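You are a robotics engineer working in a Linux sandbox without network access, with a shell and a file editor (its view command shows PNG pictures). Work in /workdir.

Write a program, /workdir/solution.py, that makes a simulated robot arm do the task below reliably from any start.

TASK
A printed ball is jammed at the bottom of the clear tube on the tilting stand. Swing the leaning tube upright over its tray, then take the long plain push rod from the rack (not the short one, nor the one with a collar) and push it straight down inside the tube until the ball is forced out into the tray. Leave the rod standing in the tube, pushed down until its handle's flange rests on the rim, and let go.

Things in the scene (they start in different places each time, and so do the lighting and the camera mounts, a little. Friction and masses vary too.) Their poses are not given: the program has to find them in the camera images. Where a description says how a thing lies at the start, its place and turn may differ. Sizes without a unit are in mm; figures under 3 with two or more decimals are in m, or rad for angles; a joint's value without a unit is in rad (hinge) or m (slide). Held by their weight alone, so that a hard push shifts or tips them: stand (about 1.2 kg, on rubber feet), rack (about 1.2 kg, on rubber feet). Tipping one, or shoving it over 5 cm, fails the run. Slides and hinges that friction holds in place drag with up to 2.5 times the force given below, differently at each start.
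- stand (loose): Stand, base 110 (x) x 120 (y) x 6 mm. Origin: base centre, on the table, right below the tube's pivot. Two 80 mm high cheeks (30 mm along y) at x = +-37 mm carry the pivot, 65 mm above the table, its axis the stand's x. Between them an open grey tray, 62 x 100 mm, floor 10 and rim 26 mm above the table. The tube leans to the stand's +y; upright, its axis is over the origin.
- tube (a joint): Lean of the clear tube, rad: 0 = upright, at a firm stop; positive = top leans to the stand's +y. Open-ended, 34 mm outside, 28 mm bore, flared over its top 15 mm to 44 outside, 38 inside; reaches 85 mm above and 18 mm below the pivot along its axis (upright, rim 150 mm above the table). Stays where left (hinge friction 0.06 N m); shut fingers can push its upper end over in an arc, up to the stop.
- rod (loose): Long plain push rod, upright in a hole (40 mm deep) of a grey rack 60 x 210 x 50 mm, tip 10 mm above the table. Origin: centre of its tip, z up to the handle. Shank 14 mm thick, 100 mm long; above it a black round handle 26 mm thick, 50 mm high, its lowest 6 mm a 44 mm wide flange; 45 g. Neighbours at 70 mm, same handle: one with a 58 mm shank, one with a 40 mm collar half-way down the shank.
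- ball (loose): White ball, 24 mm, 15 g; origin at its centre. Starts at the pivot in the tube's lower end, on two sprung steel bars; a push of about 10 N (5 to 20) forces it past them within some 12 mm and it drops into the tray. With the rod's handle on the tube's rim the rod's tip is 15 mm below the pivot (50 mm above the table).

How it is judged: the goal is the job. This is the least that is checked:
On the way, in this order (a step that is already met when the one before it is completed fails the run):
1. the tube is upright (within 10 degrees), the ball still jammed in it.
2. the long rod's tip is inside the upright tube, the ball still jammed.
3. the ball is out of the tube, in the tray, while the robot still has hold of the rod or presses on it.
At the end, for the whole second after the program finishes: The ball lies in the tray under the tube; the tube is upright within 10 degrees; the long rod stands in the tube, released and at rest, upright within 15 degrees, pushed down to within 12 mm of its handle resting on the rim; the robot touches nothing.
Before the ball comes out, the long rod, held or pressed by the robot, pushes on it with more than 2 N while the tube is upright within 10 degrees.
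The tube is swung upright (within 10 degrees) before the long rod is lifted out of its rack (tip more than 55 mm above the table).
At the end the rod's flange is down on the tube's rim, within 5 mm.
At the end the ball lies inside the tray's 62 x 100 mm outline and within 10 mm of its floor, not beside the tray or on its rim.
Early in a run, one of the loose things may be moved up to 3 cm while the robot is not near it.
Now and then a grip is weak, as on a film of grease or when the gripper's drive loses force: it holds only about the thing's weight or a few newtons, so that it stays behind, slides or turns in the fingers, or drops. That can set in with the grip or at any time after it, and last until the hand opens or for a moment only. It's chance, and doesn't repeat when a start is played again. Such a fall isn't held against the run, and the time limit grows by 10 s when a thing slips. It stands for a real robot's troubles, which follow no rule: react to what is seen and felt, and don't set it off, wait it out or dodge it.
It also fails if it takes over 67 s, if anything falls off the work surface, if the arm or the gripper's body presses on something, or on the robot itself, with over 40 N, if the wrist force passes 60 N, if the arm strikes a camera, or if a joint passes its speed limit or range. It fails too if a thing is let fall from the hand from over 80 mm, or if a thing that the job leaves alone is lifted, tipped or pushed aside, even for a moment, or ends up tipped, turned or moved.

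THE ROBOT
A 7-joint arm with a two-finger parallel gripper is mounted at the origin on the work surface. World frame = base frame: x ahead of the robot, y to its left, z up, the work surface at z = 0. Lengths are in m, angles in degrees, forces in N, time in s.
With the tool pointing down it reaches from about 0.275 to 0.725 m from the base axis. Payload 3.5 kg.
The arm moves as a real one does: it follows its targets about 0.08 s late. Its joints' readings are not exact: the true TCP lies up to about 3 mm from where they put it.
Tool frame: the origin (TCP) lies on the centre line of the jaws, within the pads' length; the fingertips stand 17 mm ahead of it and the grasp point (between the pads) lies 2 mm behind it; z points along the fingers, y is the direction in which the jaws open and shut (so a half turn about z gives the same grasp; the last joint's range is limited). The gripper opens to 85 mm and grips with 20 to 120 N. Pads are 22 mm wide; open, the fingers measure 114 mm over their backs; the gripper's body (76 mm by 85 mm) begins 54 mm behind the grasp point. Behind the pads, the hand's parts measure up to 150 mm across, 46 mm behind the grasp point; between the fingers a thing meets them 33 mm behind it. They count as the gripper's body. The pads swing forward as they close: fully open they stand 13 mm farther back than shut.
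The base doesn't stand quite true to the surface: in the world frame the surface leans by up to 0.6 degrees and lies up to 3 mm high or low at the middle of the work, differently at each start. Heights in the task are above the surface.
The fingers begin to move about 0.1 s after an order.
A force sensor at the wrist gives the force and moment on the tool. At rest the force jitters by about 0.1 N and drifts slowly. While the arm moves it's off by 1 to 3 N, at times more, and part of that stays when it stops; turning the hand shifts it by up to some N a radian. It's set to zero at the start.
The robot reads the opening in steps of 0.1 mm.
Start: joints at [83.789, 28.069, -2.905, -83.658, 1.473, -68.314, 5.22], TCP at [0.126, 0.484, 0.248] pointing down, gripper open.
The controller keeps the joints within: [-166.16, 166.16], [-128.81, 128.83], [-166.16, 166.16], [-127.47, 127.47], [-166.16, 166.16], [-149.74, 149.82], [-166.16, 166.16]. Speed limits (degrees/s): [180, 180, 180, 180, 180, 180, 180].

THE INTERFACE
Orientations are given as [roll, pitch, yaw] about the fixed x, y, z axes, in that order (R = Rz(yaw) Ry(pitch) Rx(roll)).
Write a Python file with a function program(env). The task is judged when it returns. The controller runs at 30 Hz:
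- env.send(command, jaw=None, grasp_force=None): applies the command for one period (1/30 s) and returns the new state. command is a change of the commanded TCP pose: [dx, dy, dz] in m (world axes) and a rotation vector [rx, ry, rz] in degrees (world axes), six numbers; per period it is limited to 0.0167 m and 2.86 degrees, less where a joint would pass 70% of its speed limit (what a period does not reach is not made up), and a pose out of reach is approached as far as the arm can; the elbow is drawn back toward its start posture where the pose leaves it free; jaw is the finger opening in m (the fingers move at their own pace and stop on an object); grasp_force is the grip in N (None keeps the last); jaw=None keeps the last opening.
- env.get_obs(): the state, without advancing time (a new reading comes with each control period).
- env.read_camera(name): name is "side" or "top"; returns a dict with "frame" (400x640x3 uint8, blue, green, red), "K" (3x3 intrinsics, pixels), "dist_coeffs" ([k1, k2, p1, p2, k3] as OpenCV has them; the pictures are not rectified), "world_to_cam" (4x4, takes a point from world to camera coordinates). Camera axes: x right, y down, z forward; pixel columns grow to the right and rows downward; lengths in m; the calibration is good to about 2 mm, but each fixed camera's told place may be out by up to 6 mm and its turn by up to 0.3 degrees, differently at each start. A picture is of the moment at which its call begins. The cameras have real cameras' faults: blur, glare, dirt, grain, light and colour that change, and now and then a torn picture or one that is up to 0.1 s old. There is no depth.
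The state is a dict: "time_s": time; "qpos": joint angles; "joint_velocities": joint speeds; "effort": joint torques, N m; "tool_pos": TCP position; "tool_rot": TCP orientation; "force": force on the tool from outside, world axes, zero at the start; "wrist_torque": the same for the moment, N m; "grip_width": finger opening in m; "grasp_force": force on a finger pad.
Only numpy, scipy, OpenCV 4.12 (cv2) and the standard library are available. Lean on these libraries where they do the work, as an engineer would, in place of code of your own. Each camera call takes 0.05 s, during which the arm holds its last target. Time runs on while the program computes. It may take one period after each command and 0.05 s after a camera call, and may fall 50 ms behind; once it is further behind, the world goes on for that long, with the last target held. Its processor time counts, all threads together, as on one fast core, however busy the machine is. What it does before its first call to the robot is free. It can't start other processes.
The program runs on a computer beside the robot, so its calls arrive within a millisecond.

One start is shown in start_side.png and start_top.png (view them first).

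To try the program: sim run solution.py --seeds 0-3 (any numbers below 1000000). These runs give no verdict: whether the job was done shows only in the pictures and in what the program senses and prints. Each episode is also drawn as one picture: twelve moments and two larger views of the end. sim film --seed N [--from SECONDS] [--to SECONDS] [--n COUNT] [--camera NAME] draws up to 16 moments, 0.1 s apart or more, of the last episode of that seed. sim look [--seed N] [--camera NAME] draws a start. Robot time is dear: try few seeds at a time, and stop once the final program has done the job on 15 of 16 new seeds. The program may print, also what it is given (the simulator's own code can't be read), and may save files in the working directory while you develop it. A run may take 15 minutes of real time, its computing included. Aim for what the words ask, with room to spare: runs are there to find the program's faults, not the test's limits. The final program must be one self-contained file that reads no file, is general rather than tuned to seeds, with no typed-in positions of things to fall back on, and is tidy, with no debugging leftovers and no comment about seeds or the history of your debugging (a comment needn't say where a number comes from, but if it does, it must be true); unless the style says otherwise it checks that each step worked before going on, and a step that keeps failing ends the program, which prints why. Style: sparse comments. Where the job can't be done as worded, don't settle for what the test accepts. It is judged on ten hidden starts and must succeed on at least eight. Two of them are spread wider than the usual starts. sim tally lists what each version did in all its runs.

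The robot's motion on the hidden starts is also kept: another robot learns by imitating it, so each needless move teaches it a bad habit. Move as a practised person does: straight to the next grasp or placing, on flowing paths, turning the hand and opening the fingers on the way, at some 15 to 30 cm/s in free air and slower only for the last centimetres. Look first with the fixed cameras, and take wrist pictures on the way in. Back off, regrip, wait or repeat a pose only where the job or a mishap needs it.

View /workdir/start_side.png

View /workdir/start_top.png

```bash
cd /workdir; ls -la; sim --help; nproc; python3 -c "import cv2,scipy,numpy;print(cv2.__version__,scipy.__version__,numpy.__version__)"
```

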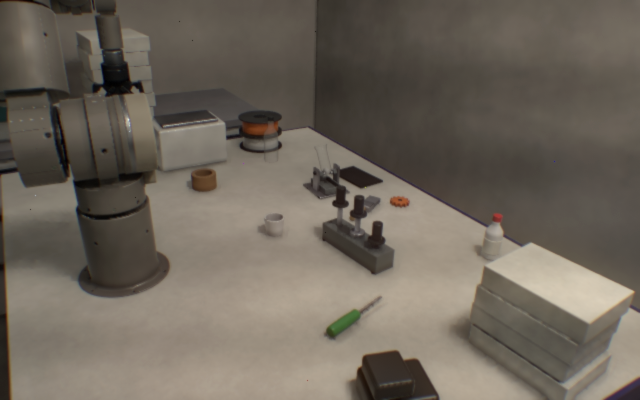

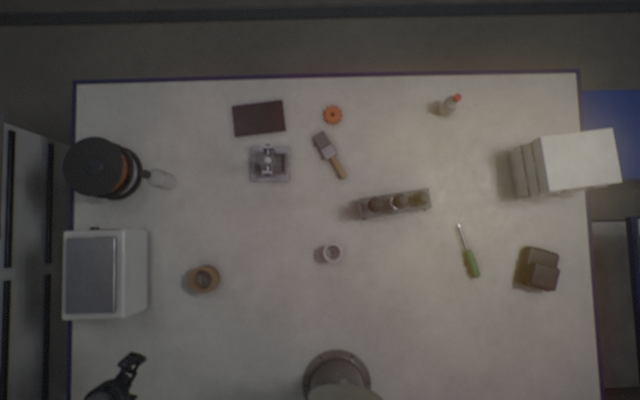

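```text
total 500
drwxr-xr-x  3 agent agent   4096 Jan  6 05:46 .
drwxr-xr-x 23 root  root    4096 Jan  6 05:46 ..
drwxr-xr-x  2 agent agent   4096 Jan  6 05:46 pics
-rw-r--r--  1 agent agent 232151 Jan  1  1970 start_side.png
-rw-r--r--  1 agent agent 262845 Jan  1  1970 start_top.png
usage: sim [-h] {run,look,film,tally} ...

positional arguments:
  {run,look,film,tally}

options:
  -h, --help            show this help message and exit
4
4.12.0 1.16.1 2.3.5
```

```bash
cd /workdir; sim run --help; sim look --help; sim film --help; sim tally; ls pics
mkdir -p data
cat > cap.py <<'E'
import numpy as np, pickle, time, os
def program(env):
    o=env.get_obs(); 
    d={'obs':o,'side':[],'top':[]}
    for i in range(6):
        for c in ('side','top'): d[c].append(env.read_camera(c))
    n=len(os.listdir('/workdir/data'))
    pickle.dump(d,open('/workdir/data/c%d_%d.pkl'%(time.time()*1000,os.getpid()),'wb'))
    print(o)
    for c in ('side','top'):
        print({k:v for k,v in d[c][0].items() if k!='frame'})
E
time sim run cap.py --seeds 0; ls data pics
```

```text
usage: sim run [-h] [--seeds SEEDS] [--film] program

positional arguments:
  program

options:
  -h, --help     show this help message and exit
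  --seeds SEEDS
  --film
usage: sim look [-h] [--seed SEED] [--camera CAMERA]

options:
  -h, --help       show this help message and exit
  --seed SEED
  --camera CAMERA
usage: sim film [-h] [--seed SEED] [--from START] [--to STOP] [--n N]
                [--camera CAMERA]

options:
  -h, --help       show this help message and exit
  --seed SEED
  --from START
  --to STOP
  --n N
  --camera CAMERA
no runs yet
seed 0: ran (1.9 s)
  peaks (forces smoothed over 0.04 s; joint_speed as a share of its limit): {'wrist_N': 0.17, 'joint_speed': 0.0}
  printed:
    {'time_s': 0.0, 'qpos': array([ 83.78967379,  28.51971381,  -2.80097544, -83.66794745,
             1.53093369, -68.31284028,   5.22004438]), 'joint_velocities': array([-0.05901567,  0.03411148, -0.0397623 , -0.04940625,  0.09328003,
            0.20882236, -0.00278157]), 'effort': array([ 1.06219122e-02, -6.47305124e+01, -7.47173399e+00,  2.72757701e+01,
           -1.98254037e+00, -1.17340984e-01,  4.37686731e-02]), 'tool_pos': array([0.12425226, 0.48355188, 0.244107  ]), 'tool_rot': array([-179.96171861,    0.47088306,   75.53160761]), 'force': array([0., 0., 0.]), 'wrist_torque': array([-0.0033253 , -0.00215093, -0.00500178]), 'grasp_force': 0.0, 'grip_width': 0.085442}
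    {'K': array([[507.35555556,   0.        , 313.57777778],
           [  0.        , 506.92222222, 194.65555556],
           [  0.        ,   0.        ,   1.        ]]), 'dist_coeffs': array([0., 0., 0., 0., 0.]), 'world_to_cam': array([[ 0.86308758, -0.50502747,  0.00520479, -0.45610517],
           [-0.20904373, -0.36659722, -0.90659097,  0.1745986 ],
           [ 0.4597614 ,  0.78137938, -0.42197833,  1.22722632],
           [ 0.        ,  0.        ,  0.        ,  1.        ]])}
    {'K': array([[392.13,   0.  , 325.23],
           [  0.  , 391.63, 207.35],
           [  0.  ,   0.  ,   1.  ]]), 'dist_coeffs': array([-0.04974,  0.06047,  0.00043,  0.00074, -0.02034]), 'world_to_cam': array([[-0.00734831, -0.99996696, -0.00347532,  0.00595939],
           [-0.99608157,  0.00762598, -0.08810985,  0.53166019],
           [ 0.08813344,  0.00281424, -0.9961047 ,  1.16533952],
           [ 0.        ,  0.        ,  0.        ,  1.        ]])}
1 run
data:
c1799214446052_870.pkl

pics:

real	0m8.921s
user	0m0.042s
sys	0m0.000s
```

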